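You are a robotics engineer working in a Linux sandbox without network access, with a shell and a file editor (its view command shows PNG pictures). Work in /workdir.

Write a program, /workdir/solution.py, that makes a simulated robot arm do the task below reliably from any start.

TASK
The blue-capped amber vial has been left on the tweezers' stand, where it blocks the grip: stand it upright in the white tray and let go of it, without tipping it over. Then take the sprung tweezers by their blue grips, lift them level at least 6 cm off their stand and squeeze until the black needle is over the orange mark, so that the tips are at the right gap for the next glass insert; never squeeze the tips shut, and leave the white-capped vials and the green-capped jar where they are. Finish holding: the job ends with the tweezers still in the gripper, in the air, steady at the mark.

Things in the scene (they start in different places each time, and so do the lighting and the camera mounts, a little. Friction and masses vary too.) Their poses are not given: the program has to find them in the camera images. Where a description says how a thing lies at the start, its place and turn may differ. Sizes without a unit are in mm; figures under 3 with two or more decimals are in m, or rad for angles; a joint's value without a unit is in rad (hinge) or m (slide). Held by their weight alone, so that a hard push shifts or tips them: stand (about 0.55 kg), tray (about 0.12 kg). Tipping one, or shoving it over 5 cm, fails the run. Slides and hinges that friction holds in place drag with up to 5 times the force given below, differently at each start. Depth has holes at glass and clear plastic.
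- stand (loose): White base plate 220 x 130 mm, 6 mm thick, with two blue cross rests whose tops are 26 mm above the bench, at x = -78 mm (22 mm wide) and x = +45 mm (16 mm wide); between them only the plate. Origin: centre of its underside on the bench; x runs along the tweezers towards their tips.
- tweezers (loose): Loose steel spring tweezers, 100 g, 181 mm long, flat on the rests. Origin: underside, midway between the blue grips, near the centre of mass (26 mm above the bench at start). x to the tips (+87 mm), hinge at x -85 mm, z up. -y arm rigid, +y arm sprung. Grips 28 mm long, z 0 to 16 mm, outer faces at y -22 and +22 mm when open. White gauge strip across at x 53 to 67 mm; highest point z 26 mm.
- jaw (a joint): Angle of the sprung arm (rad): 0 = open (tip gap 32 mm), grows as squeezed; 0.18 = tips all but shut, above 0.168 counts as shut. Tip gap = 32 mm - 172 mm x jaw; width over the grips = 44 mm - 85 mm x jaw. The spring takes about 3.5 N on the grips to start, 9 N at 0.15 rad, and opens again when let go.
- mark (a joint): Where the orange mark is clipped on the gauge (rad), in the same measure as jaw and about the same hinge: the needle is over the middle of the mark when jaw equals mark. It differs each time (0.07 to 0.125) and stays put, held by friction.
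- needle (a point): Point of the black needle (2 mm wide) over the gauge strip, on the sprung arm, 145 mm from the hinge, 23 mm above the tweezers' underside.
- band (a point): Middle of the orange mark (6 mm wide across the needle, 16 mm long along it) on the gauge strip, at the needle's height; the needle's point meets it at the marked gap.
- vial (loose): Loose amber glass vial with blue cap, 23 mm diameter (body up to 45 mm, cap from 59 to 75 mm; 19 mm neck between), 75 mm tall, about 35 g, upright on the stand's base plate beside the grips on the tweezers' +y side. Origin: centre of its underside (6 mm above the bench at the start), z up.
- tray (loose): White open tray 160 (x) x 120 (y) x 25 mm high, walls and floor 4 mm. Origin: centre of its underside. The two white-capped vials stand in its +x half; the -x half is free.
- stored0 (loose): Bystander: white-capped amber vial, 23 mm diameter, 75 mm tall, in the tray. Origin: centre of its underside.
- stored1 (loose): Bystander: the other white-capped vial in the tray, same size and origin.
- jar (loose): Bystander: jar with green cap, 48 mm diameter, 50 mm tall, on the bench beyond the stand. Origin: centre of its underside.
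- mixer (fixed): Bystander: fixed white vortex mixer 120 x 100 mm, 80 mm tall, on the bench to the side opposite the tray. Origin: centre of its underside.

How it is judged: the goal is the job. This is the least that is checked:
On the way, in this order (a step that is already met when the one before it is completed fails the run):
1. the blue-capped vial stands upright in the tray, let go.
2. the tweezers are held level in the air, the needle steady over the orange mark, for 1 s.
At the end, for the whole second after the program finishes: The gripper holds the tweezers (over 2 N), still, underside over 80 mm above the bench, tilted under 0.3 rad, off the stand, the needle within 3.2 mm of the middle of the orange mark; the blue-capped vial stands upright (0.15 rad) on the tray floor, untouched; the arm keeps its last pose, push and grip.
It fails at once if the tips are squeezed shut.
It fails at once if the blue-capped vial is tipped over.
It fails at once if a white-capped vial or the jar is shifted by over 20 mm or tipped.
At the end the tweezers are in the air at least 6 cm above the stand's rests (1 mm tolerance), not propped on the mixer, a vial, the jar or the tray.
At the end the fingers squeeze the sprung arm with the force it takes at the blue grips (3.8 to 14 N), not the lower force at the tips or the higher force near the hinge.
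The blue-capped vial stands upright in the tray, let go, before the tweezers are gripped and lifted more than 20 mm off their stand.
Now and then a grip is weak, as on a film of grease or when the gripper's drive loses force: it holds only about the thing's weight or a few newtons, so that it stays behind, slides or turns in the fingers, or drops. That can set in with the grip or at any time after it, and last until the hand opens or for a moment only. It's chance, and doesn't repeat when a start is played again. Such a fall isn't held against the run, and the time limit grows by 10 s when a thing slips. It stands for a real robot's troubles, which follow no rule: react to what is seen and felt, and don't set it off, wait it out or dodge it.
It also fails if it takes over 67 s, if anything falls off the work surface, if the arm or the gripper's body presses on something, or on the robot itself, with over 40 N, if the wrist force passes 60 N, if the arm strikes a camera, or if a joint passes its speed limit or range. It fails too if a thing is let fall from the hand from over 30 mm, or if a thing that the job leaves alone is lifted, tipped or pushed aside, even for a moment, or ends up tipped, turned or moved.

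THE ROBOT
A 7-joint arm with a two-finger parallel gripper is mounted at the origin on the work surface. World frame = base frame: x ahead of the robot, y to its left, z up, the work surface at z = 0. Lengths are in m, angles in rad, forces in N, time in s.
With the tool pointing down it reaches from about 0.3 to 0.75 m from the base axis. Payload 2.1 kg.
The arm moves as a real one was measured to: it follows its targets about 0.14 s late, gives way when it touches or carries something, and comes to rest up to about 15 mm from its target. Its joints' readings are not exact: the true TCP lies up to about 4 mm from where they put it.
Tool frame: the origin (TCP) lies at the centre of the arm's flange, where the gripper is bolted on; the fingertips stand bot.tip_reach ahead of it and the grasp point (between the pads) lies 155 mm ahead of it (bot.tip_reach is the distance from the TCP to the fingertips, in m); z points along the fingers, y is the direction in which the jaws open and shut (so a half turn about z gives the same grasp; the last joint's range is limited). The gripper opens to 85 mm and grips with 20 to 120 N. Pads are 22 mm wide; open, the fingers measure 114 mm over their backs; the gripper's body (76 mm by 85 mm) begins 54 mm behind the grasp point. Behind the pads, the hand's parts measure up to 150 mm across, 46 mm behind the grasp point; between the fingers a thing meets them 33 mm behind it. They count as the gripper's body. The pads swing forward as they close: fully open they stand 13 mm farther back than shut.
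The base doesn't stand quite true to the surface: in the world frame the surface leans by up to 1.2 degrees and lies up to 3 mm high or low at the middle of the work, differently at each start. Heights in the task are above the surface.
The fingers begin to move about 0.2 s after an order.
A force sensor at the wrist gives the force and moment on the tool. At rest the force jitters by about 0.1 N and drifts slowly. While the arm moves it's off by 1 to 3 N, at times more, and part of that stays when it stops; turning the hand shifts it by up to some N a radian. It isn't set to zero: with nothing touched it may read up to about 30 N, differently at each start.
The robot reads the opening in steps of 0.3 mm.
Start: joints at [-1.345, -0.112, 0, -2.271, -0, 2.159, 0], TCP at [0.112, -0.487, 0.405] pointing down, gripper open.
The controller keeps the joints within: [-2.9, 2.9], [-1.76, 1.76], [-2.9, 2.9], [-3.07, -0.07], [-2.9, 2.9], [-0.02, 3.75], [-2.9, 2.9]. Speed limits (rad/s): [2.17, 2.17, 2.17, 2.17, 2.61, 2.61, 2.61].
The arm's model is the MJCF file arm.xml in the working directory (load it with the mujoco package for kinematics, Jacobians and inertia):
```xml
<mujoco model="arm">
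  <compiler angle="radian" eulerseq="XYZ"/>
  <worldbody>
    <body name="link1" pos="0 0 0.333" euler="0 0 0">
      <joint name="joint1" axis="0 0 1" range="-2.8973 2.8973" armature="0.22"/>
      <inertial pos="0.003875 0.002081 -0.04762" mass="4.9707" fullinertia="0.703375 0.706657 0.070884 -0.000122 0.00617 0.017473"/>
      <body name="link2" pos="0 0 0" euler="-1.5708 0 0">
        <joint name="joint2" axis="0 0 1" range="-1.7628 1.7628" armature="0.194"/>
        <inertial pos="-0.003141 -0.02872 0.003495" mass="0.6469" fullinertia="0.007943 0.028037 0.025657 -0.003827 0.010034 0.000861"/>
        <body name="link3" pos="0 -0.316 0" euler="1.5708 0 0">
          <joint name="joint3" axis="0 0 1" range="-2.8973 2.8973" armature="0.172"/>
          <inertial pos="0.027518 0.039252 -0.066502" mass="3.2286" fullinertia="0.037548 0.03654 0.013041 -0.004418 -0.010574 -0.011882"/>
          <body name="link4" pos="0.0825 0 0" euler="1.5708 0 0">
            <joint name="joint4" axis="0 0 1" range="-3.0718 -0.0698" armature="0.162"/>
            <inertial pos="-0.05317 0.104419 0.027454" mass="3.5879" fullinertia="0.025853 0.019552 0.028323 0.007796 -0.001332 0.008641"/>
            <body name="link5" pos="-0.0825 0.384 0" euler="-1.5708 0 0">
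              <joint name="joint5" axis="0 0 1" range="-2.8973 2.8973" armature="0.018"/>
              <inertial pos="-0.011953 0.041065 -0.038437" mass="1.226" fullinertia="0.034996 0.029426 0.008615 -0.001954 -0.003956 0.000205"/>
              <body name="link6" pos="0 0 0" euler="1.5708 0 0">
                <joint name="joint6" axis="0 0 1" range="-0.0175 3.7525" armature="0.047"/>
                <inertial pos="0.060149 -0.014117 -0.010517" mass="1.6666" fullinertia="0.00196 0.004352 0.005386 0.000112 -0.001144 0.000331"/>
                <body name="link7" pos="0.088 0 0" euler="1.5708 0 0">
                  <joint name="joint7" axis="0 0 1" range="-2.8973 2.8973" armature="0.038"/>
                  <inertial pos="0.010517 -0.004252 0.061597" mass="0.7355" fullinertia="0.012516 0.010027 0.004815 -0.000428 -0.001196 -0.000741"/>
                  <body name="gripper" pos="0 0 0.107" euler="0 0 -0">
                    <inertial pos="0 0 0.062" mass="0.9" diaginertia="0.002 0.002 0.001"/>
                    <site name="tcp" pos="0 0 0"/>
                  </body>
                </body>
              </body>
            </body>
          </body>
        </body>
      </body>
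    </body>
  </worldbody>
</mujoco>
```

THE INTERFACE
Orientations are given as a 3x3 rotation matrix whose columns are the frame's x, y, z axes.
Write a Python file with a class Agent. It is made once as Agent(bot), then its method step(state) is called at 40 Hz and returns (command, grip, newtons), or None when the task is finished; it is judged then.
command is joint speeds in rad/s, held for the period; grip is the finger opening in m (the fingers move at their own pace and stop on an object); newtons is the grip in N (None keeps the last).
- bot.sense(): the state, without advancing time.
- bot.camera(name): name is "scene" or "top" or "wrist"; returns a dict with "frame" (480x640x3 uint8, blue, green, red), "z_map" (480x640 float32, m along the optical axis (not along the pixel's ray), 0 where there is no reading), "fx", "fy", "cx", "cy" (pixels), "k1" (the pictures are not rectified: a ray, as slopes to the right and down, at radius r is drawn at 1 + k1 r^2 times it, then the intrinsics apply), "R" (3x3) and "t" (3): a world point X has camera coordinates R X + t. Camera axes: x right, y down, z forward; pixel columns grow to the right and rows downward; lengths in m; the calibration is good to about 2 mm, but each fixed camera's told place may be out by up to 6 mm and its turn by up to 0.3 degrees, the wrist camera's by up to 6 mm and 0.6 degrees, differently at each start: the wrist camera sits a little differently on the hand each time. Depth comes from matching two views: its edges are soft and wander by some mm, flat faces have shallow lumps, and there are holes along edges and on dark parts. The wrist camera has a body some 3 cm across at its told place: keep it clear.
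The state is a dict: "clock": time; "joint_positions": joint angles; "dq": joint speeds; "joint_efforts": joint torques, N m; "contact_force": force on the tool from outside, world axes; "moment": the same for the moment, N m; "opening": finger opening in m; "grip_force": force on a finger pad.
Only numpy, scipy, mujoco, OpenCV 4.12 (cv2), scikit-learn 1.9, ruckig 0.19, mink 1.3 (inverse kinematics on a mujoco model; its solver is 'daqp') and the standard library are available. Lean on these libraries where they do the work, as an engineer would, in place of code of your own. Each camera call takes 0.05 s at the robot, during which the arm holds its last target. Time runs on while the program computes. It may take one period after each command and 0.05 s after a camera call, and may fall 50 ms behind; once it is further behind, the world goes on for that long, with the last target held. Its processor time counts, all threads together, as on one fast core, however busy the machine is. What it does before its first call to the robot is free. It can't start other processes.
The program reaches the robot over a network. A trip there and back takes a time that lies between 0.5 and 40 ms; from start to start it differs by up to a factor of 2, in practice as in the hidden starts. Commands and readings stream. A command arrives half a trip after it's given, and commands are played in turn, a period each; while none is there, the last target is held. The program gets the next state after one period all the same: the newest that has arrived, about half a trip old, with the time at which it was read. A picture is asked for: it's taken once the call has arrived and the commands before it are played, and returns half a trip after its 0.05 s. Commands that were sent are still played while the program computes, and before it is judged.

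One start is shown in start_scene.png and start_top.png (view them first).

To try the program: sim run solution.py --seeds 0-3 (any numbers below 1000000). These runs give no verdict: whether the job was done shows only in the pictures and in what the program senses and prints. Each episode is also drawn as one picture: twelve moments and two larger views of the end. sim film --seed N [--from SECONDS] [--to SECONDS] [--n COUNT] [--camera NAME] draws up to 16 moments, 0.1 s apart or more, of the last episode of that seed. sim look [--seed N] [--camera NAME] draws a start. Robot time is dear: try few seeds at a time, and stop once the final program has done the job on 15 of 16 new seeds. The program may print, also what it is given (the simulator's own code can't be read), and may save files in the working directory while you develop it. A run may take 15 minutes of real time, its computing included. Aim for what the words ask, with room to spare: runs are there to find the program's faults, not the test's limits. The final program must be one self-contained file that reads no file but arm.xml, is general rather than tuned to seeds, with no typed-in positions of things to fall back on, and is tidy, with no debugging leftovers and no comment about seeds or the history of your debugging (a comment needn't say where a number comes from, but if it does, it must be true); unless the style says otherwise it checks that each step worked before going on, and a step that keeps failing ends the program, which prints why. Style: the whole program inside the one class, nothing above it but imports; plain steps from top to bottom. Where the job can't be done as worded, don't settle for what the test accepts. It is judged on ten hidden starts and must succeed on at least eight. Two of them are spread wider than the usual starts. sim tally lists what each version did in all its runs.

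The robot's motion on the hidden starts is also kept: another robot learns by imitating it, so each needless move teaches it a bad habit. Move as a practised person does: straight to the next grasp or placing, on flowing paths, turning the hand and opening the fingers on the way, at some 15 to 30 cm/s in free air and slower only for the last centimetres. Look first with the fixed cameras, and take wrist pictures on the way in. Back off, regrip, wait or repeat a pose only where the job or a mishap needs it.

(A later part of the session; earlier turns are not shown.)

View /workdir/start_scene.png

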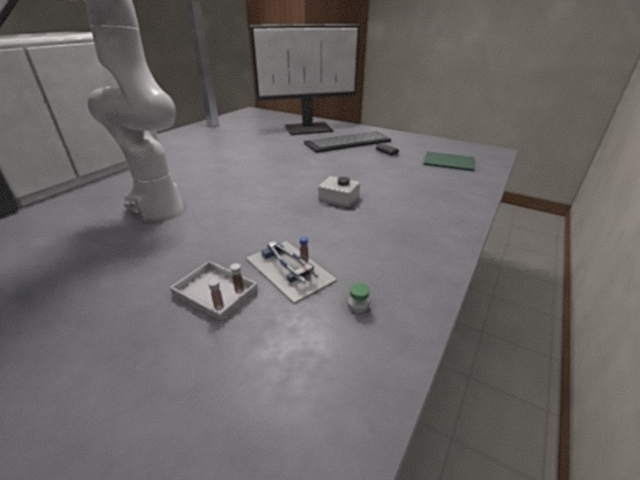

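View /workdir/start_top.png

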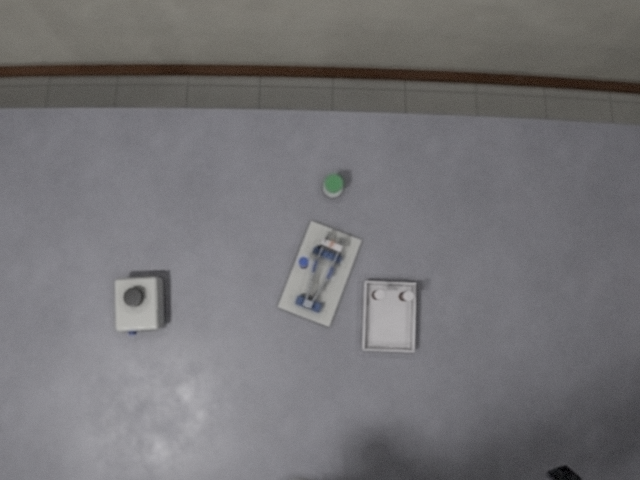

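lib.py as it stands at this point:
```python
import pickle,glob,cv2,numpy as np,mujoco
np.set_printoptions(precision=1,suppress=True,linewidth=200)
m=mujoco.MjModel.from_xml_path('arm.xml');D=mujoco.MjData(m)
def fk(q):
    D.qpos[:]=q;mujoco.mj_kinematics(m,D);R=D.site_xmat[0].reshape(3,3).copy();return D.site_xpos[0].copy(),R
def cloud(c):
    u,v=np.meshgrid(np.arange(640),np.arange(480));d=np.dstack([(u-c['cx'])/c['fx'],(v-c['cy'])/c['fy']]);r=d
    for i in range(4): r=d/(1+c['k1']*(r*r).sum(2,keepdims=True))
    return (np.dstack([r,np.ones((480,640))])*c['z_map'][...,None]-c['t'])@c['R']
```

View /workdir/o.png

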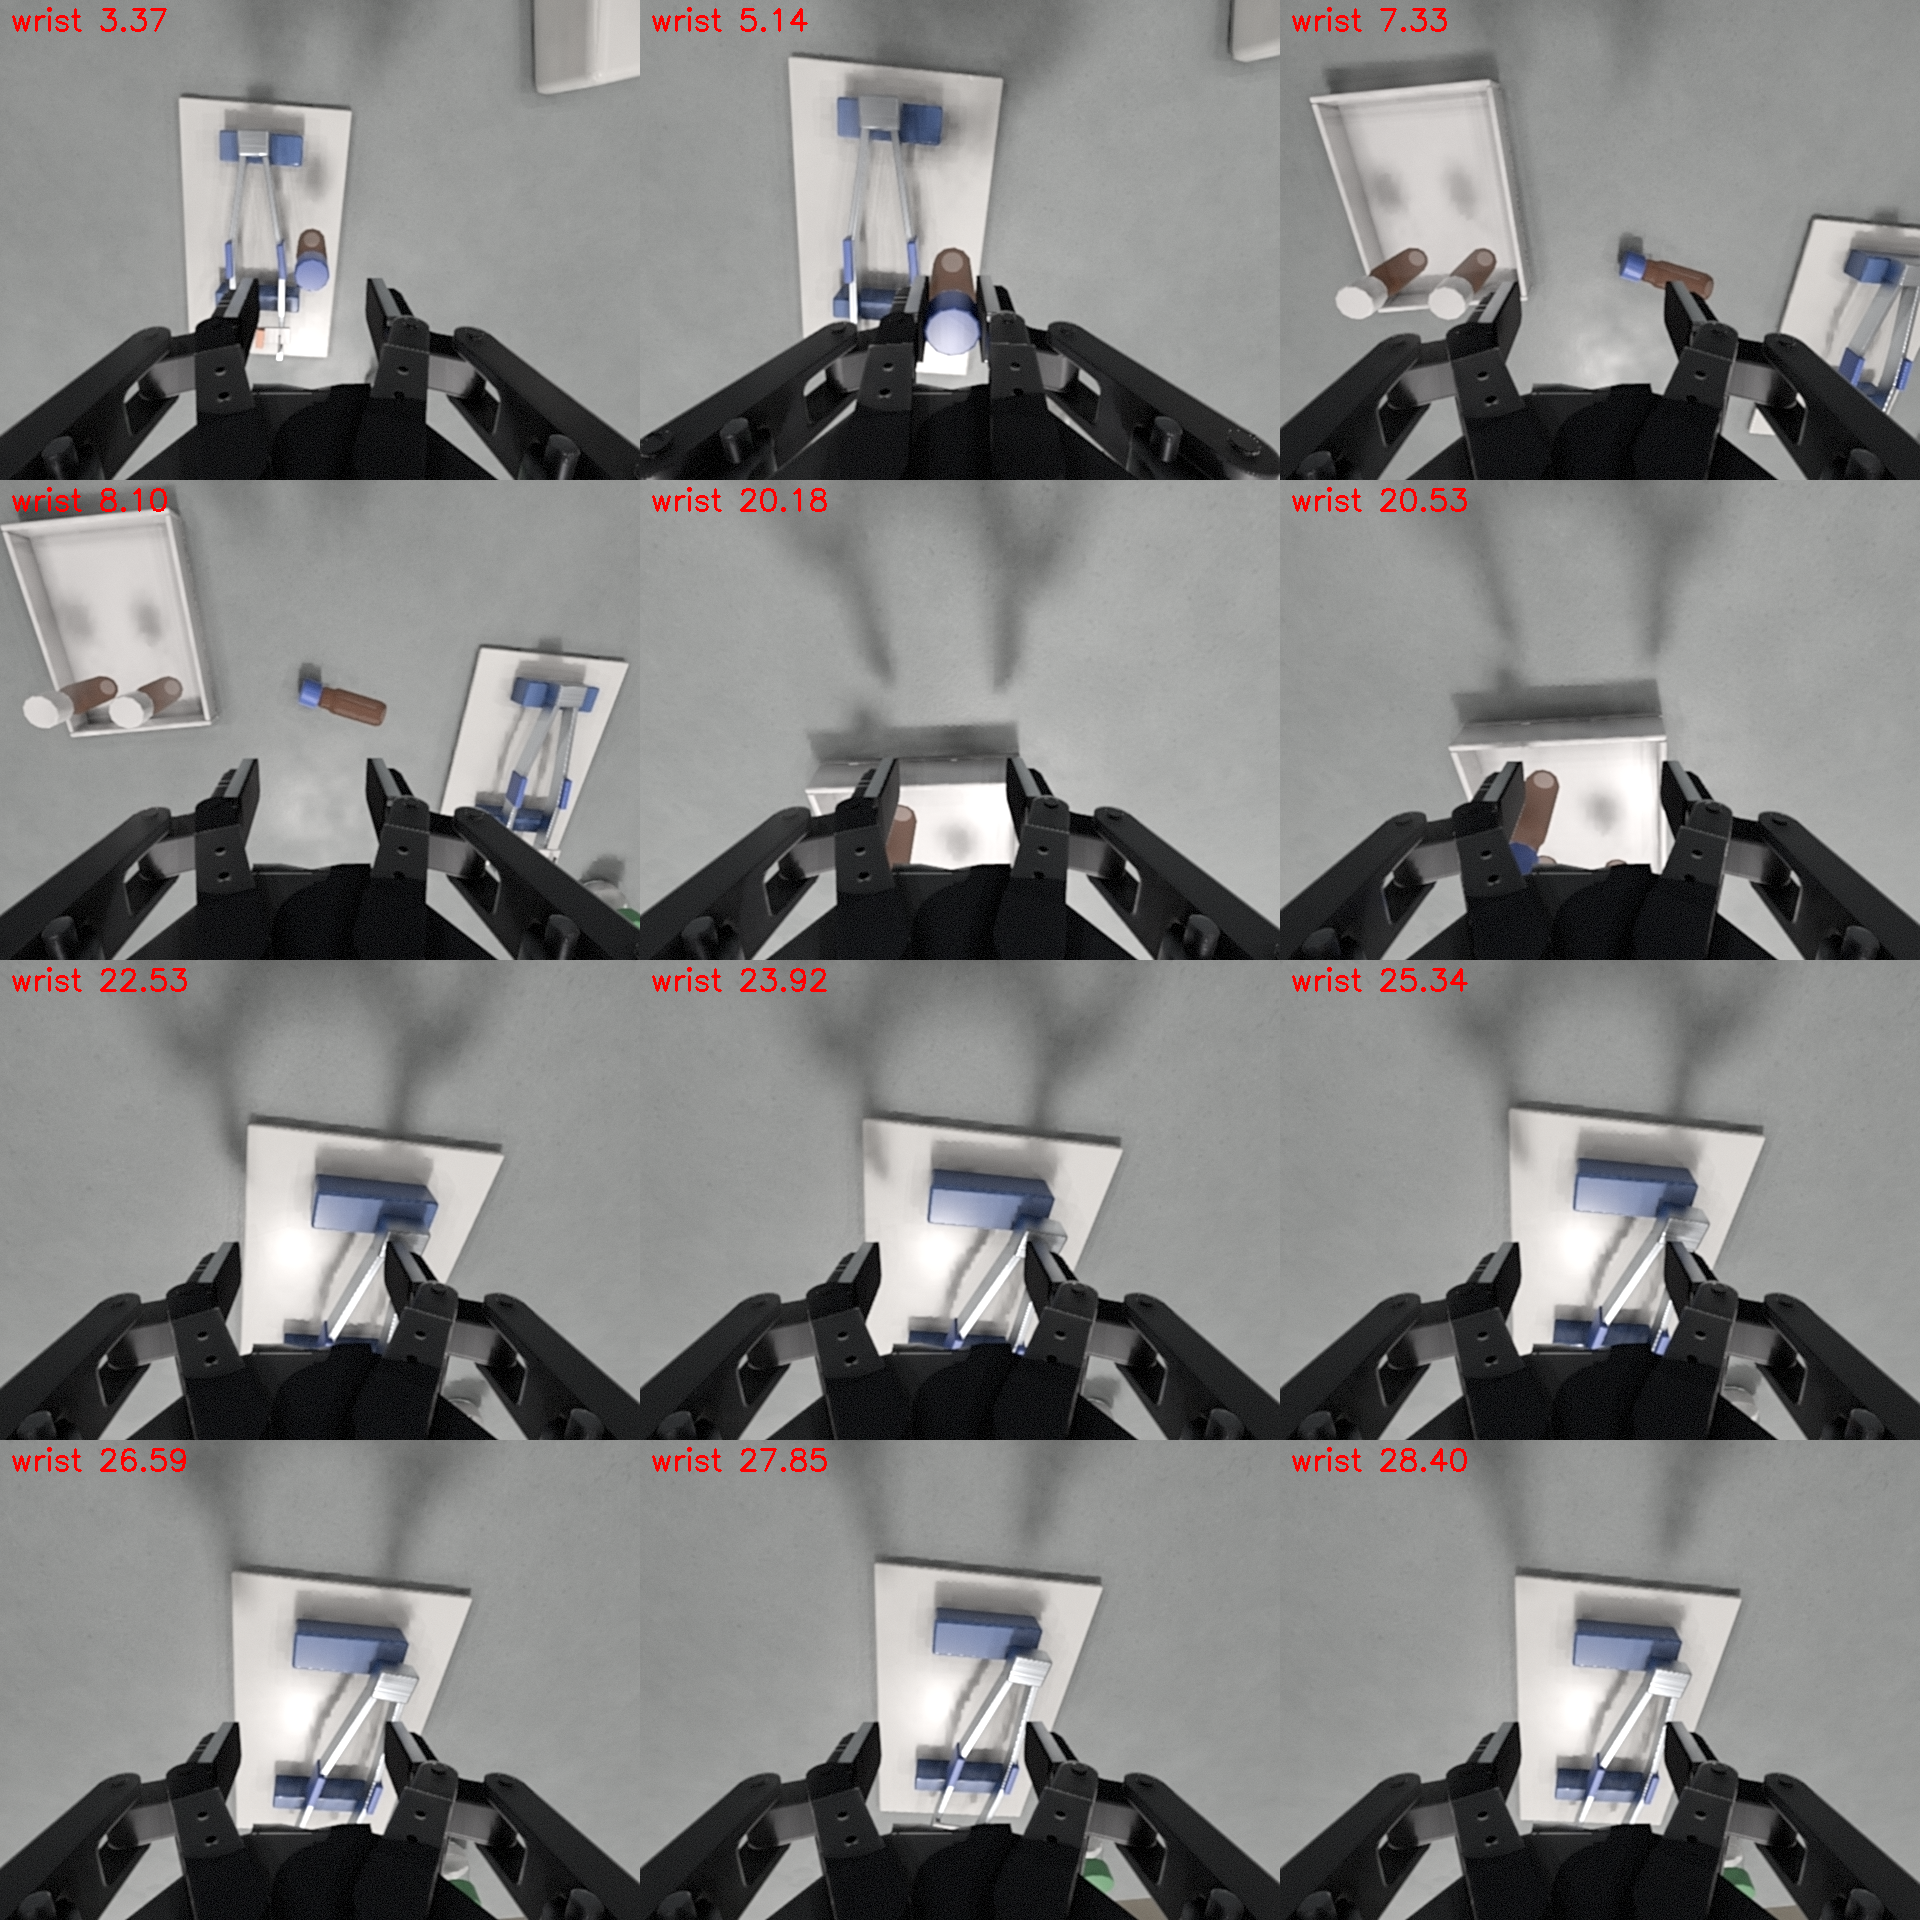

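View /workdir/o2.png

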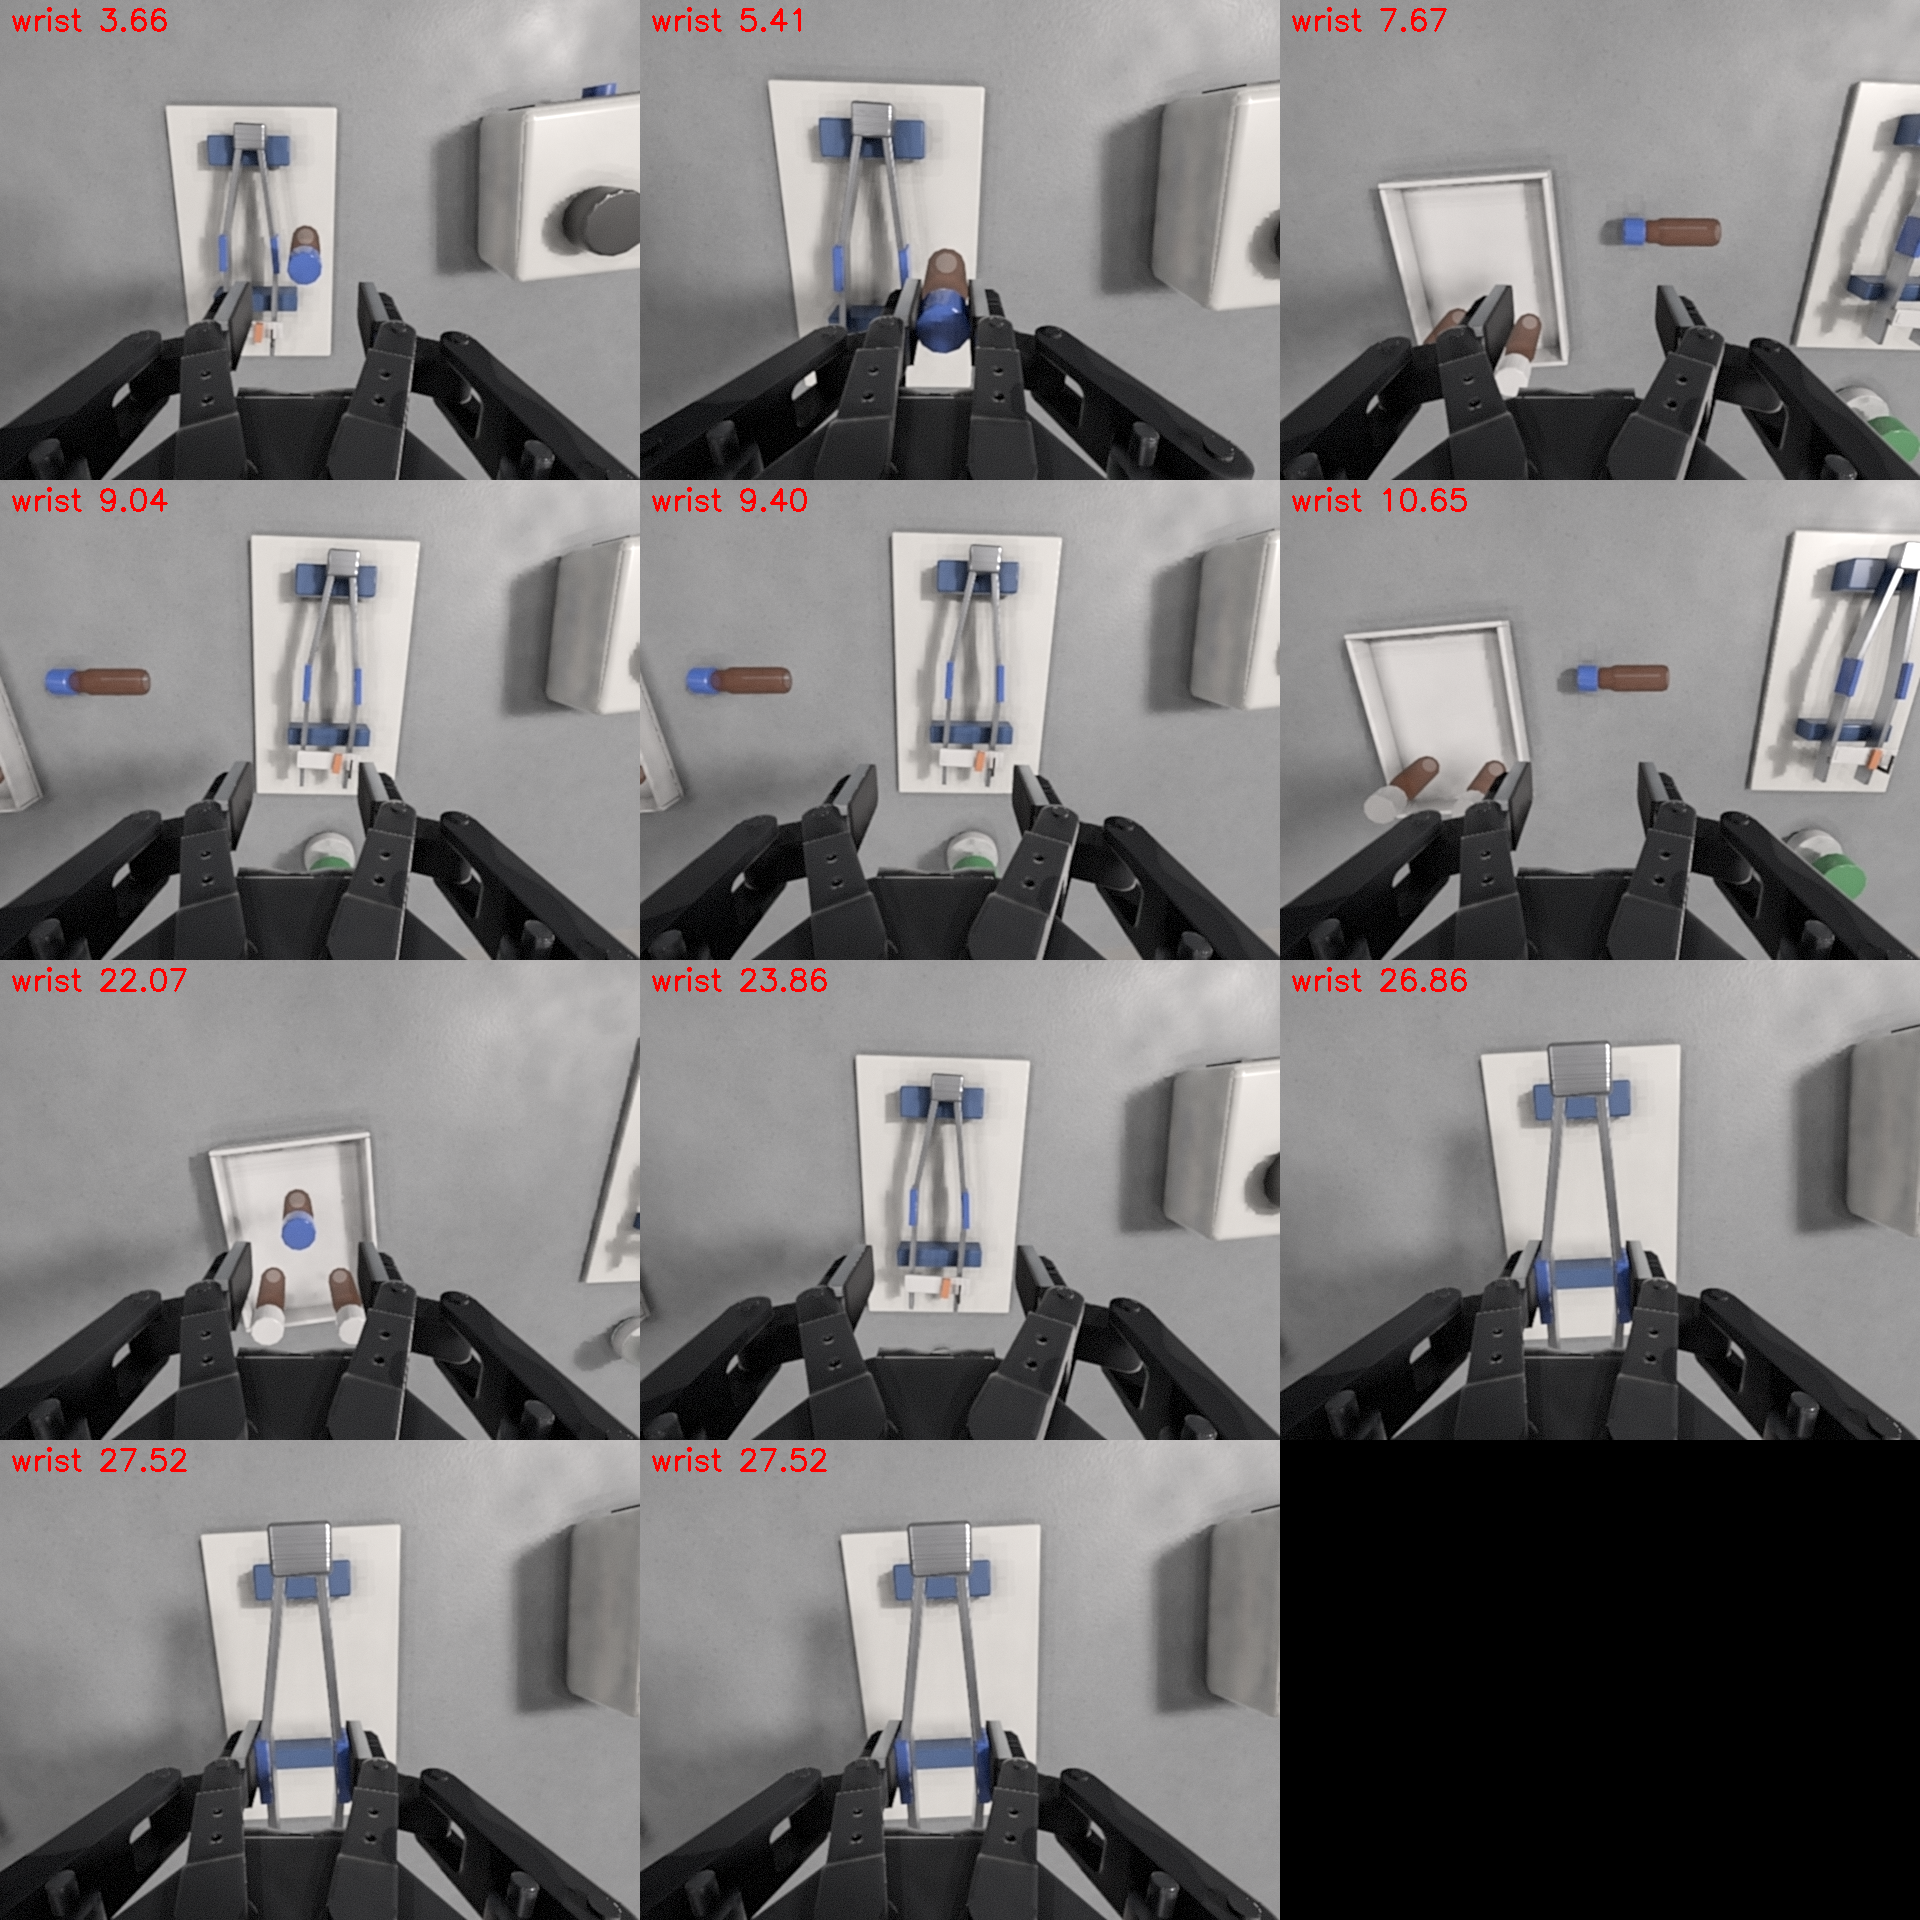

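```bash
cd /workdir; python - <<'E'
from lib import *
np.set_printoptions(precision=2)
for f in('d/run_1799219447_15425.pk','d/run_1799219444_15423.pk'):
    log,p=pickle.load(open(f,'rb'))
    for l in log[320:850:22]:print('%.1f'%l[0]['clock'],l[0]['joint_positions'],l[1][3:5])
    print()
log,p=pickle.load(open('d/run_1799219447_15425.pk','rb'));fr=p[2]['frame'].astype(float)+15
print((fr[...,0]/fr[...,2])[330:350:2,253:267],(fr[...,2]/fr[...,1])[330:350:4,253:267])
print(max(max(l[0]['joint_positions'][5] for l in pickle.load(open(f,'rb'))[0]) for f in sorted(glob.glob('d/run*'))[4:24]))
E
```

```text
8.5 [-0.42  0.23  0.   -2.06 -0.    2.27 -0.22] [-0.3   0.07]
9.1 [-0.44  0.36 -0.01 -1.83  0.06  1.97  0.21] [-0.87  0.31]
9.6 [-0.55  0.47 -0.01 -1.71  0.31  1.8   0.57] [-1.43  0.55]
10.2 [-0.68  0.46 -0.01 -1.82  0.67  1.84  0.79] [-1.96  0.78]
10.7 [-0.71  0.38 -0.01 -1.98  0.81  1.93  0.8 ] [-2.    0.79]
11.3 [-0.71  0.5  -0.01 -2.01  0.88  2.04  0.7 ] [-2.01  0.8 ]
11.8 [-0.69  0.57  0.   -1.98  0.92  2.07  0.67] [-2.01  0.8 ]
12.4 [-0.64  0.61  0.   -1.98  0.96  2.11  0.65] [-2.01  0.8 ]
12.9 [-0.64  0.61  0.   -1.97  0.96  2.12  0.65] [-2.01  0.8 ]
13.5 [-0.64  0.45 -0.01 -1.99  0.91  2.02  0.75] [-2.    0.79]
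14.0 [-0.64  0.31 -0.   -1.99  0.56  1.97  0.83] [-1.66  0.43]
14.6 [-0.58  0.22  0.   -2.09  0.12  2.21  0.74] [-1.23 -0.01]
15.1 [-0.64  0.04 -0.01 -2.47 -0.26  2.81  0.55] [-0.8  -0.45]
15.7 [-0.96  0.07 -0.01 -2.71 -0.68  3.55  0.33] [-0.5  -0.77]
16.2 [-1.01  0.22  0.02 -2.69 -0.64  3.68  0.19] [-0.5  -0.77]
16.8 [-1.19  0.42  0.2  -2.59 -0.53  3.69  0.02] [-0.5  -0.77]
17.3 [-1.19  0.43  0.23 -2.59 -0.47  3.69 -0.03] [-0.5  -0.77]
17.9 [-1.2   0.44  0.24 -2.59 -0.45  3.69 -0.06] [-0.5  -0.77]
18.4 [-1.21  0.39  0.22 -2.65 -0.49  3.71 -0.04] [-0.5  -0.77]
19.0 [-1.14  0.15  0.08 -2.79 -0.68  3.71  0.15] [-0.5  -0.77]
19.5 [-1.11  0.08  0.02 -2.66 -1.27  3.49  0.64] [-0.31 -0.36]
20.1 [-0.56  0.46 -0.5  -2.17 -2.2   3.67  1.48] [-0.14 -0.  ]
20.7 [-0.61  0.5  -0.23 -1.93 -2.83  3.69  2.25] [-0.14  0.  ]
21.3 [-0.46  0.5  -0.23 -1.93 -2.83  3.69  2.39] [-0.14  0.  ]
21.8 [-0.21  0.53 -0.2  -1.9  -2.83  3.69  2.65] [-0.14  0.  ]

8.6 [ 0.34  0.31 -0.01 -1.92  0.01  2.08  0.06] [0.43 0.25]
9.1 [ 0.41  0.51  0.   -1.62 -0.15  1.72 -0.33] [0.98 0.53]
9.7 [ 0.56  0.59  0.   -1.56 -0.47  1.61 -0.62] [1.47 0.78]
10.2 [ 0.6   0.59 -0.   -1.62 -0.57  1.63 -0.67] [1.49 0.79]
10.8 [ 0.6   0.7  -0.   -1.66 -0.61  1.76 -0.62] [1.51 0.8 ]
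11.3 [ 0.59  0.74 -0.01 -1.66 -0.63  1.8  -0.59] [1.51 0.8 ]
11.9 [ 0.55  0.75 -0.01 -1.7  -0.65  1.85 -0.57] [1.51 0.8 ]
12.4 [ 0.55  0.75 -0.01 -1.71 -0.65  1.86 -0.57] [1.51 0.8 ]
13.0 [ 0.55  0.66 -0.01 -1.73 -0.65  1.8  -0.59] [1.51 0.8 ]
13.5 [ 0.55  0.49 -0.01 -1.75 -0.54  1.71 -0.66] [1.31 0.59]
14.1 [ 0.44  0.42 -0.01 -1.78 -0.18  1.95 -0.54] [0.88 0.15]
14.6 [ 0.43  0.23 -0.   -2.14  0.04  2.53 -0.23] [ 0.46 -0.29]
15.2 [ 0.7   0.2  -0.26 -2.38 -0.34  3.11  0.56] [ 0.05 -0.72]
15.7 [ 1.31  0.44 -0.78 -2.2  -0.89  2.99  1.5 ] [ 0.   -0.77]
16.3 [ 0.66  0.39 -0.11 -2.18 -1.84  2.77  2.3 ] [ 0.   -0.77]
16.8 [ 0.55  0.48 -0.01 -2.14 -2.06  2.74  2.51] [ 0.   -0.77]
17.4 [ 0.55  0.5  -0.01 -2.12 -1.99  2.74  2.43] [ 0.   -0.77]
17.9 [ 0.56  0.46 -0.   -2.15 -1.93  2.74  2.39] [ 0.   -0.77]
18.5 [ 0.58  0.26 -0.   -2.28 -1.75  2.74  2.21] [-0.   -0.76]
19.0 [ 0.41  0.18  0.11 -2.32 -1.03  2.79  1.47] [-0.03 -0.26]
19.6 [ 0.31  0.37  0.2  -1.9  -0.06  2.3   0.58] [-0.04  0.  ]
20.2 [ 0.47  0.34 -0.01 -1.94 -0.    2.28  0.5 ] [-0.04  0.  ]
20.8 [ 0.22  0.18 -0.02 -2.19  0.    2.36  0.24] [-0.04  0.  ]
21.3 [-0.07  0.11 -0.02 -2.3   0.01  2.41 -0.05] [-0.04  0.  ]
21.9 [-0.17  0.13 -0.01 -2.34  0.01  2.48 -0.15] [-0.03 -0.  ]

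[[0.76 0.74 0.82 0.84 0.81 0.76 0.72 0.71 0.7  0.71 0.77 0.85 0.92 0.95]
 [0.7  0.82 0.84 0.81 0.78 0.75 0.73 0.72 0.73 0.75 0.78 0.84 0.89 0.93]
 [0.84 0.87 0.86 0.81 0.77 0.73 0.71 0.71 0.71 0.73 0.77 0.83 0.89 0.93]
 [0.91 0.9  0.86 0.81 0.76 0.72 0.71 0.7  0.71 0.74 0.78 0.84 0.9  0.94]
 [0.92 0.91 0.87 0.81 0.76 0.72 0.71 0.71 0.72 0.75 0.79 0.85 0.9  0.94]
 [0.93 0.91 0.86 0.81 0.76 0.73 0.71 0.71 0.73 0.77 0.81 0.87 0.92 0.95]
 [0.94 0.91 0.85 0.79 0.75 0.72 0.71 0.72 0.74 0.77 0.82 0.88 0.92 0.95]
 [0.94 0.91 0.85 0.79 0.75 0.73 0.72 0.73 0.75 0.78 0.84 0.9  0.93 0.96]
 [0.95 0.92 0.87 0.83 0.79 0.77 0.76 0.77 0.79 0.82 0.87 0.91 0.95 0.96]
 [0.96 0.95 0.92 0.9  0.88 0.87 0.86 0.86 0.87 0.89 0.92 0.94 0.96 0.96]] [[1.24 1.24 1.15 1.14 1.16 1.2  1.24 1.26 1.27 1.26 1.2  1.12 1.07 1.04]
 [1.12 1.1  1.12 1.15 1.2  1.24 1.25 1.26 1.25 1.23 1.19 1.13 1.08 1.05]
 [1.06 1.07 1.1  1.15 1.2  1.24 1.26 1.25 1.24 1.21 1.17 1.11 1.07 1.05]
 [1.05 1.07 1.12 1.17 1.22 1.24 1.25 1.24 1.22 1.19 1.14 1.09 1.06 1.04]
 [1.04 1.06 1.1  1.14 1.17 1.19 1.2  1.19 1.18 1.14 1.1  1.06 1.04 1.02]]
2.732579875615057
```

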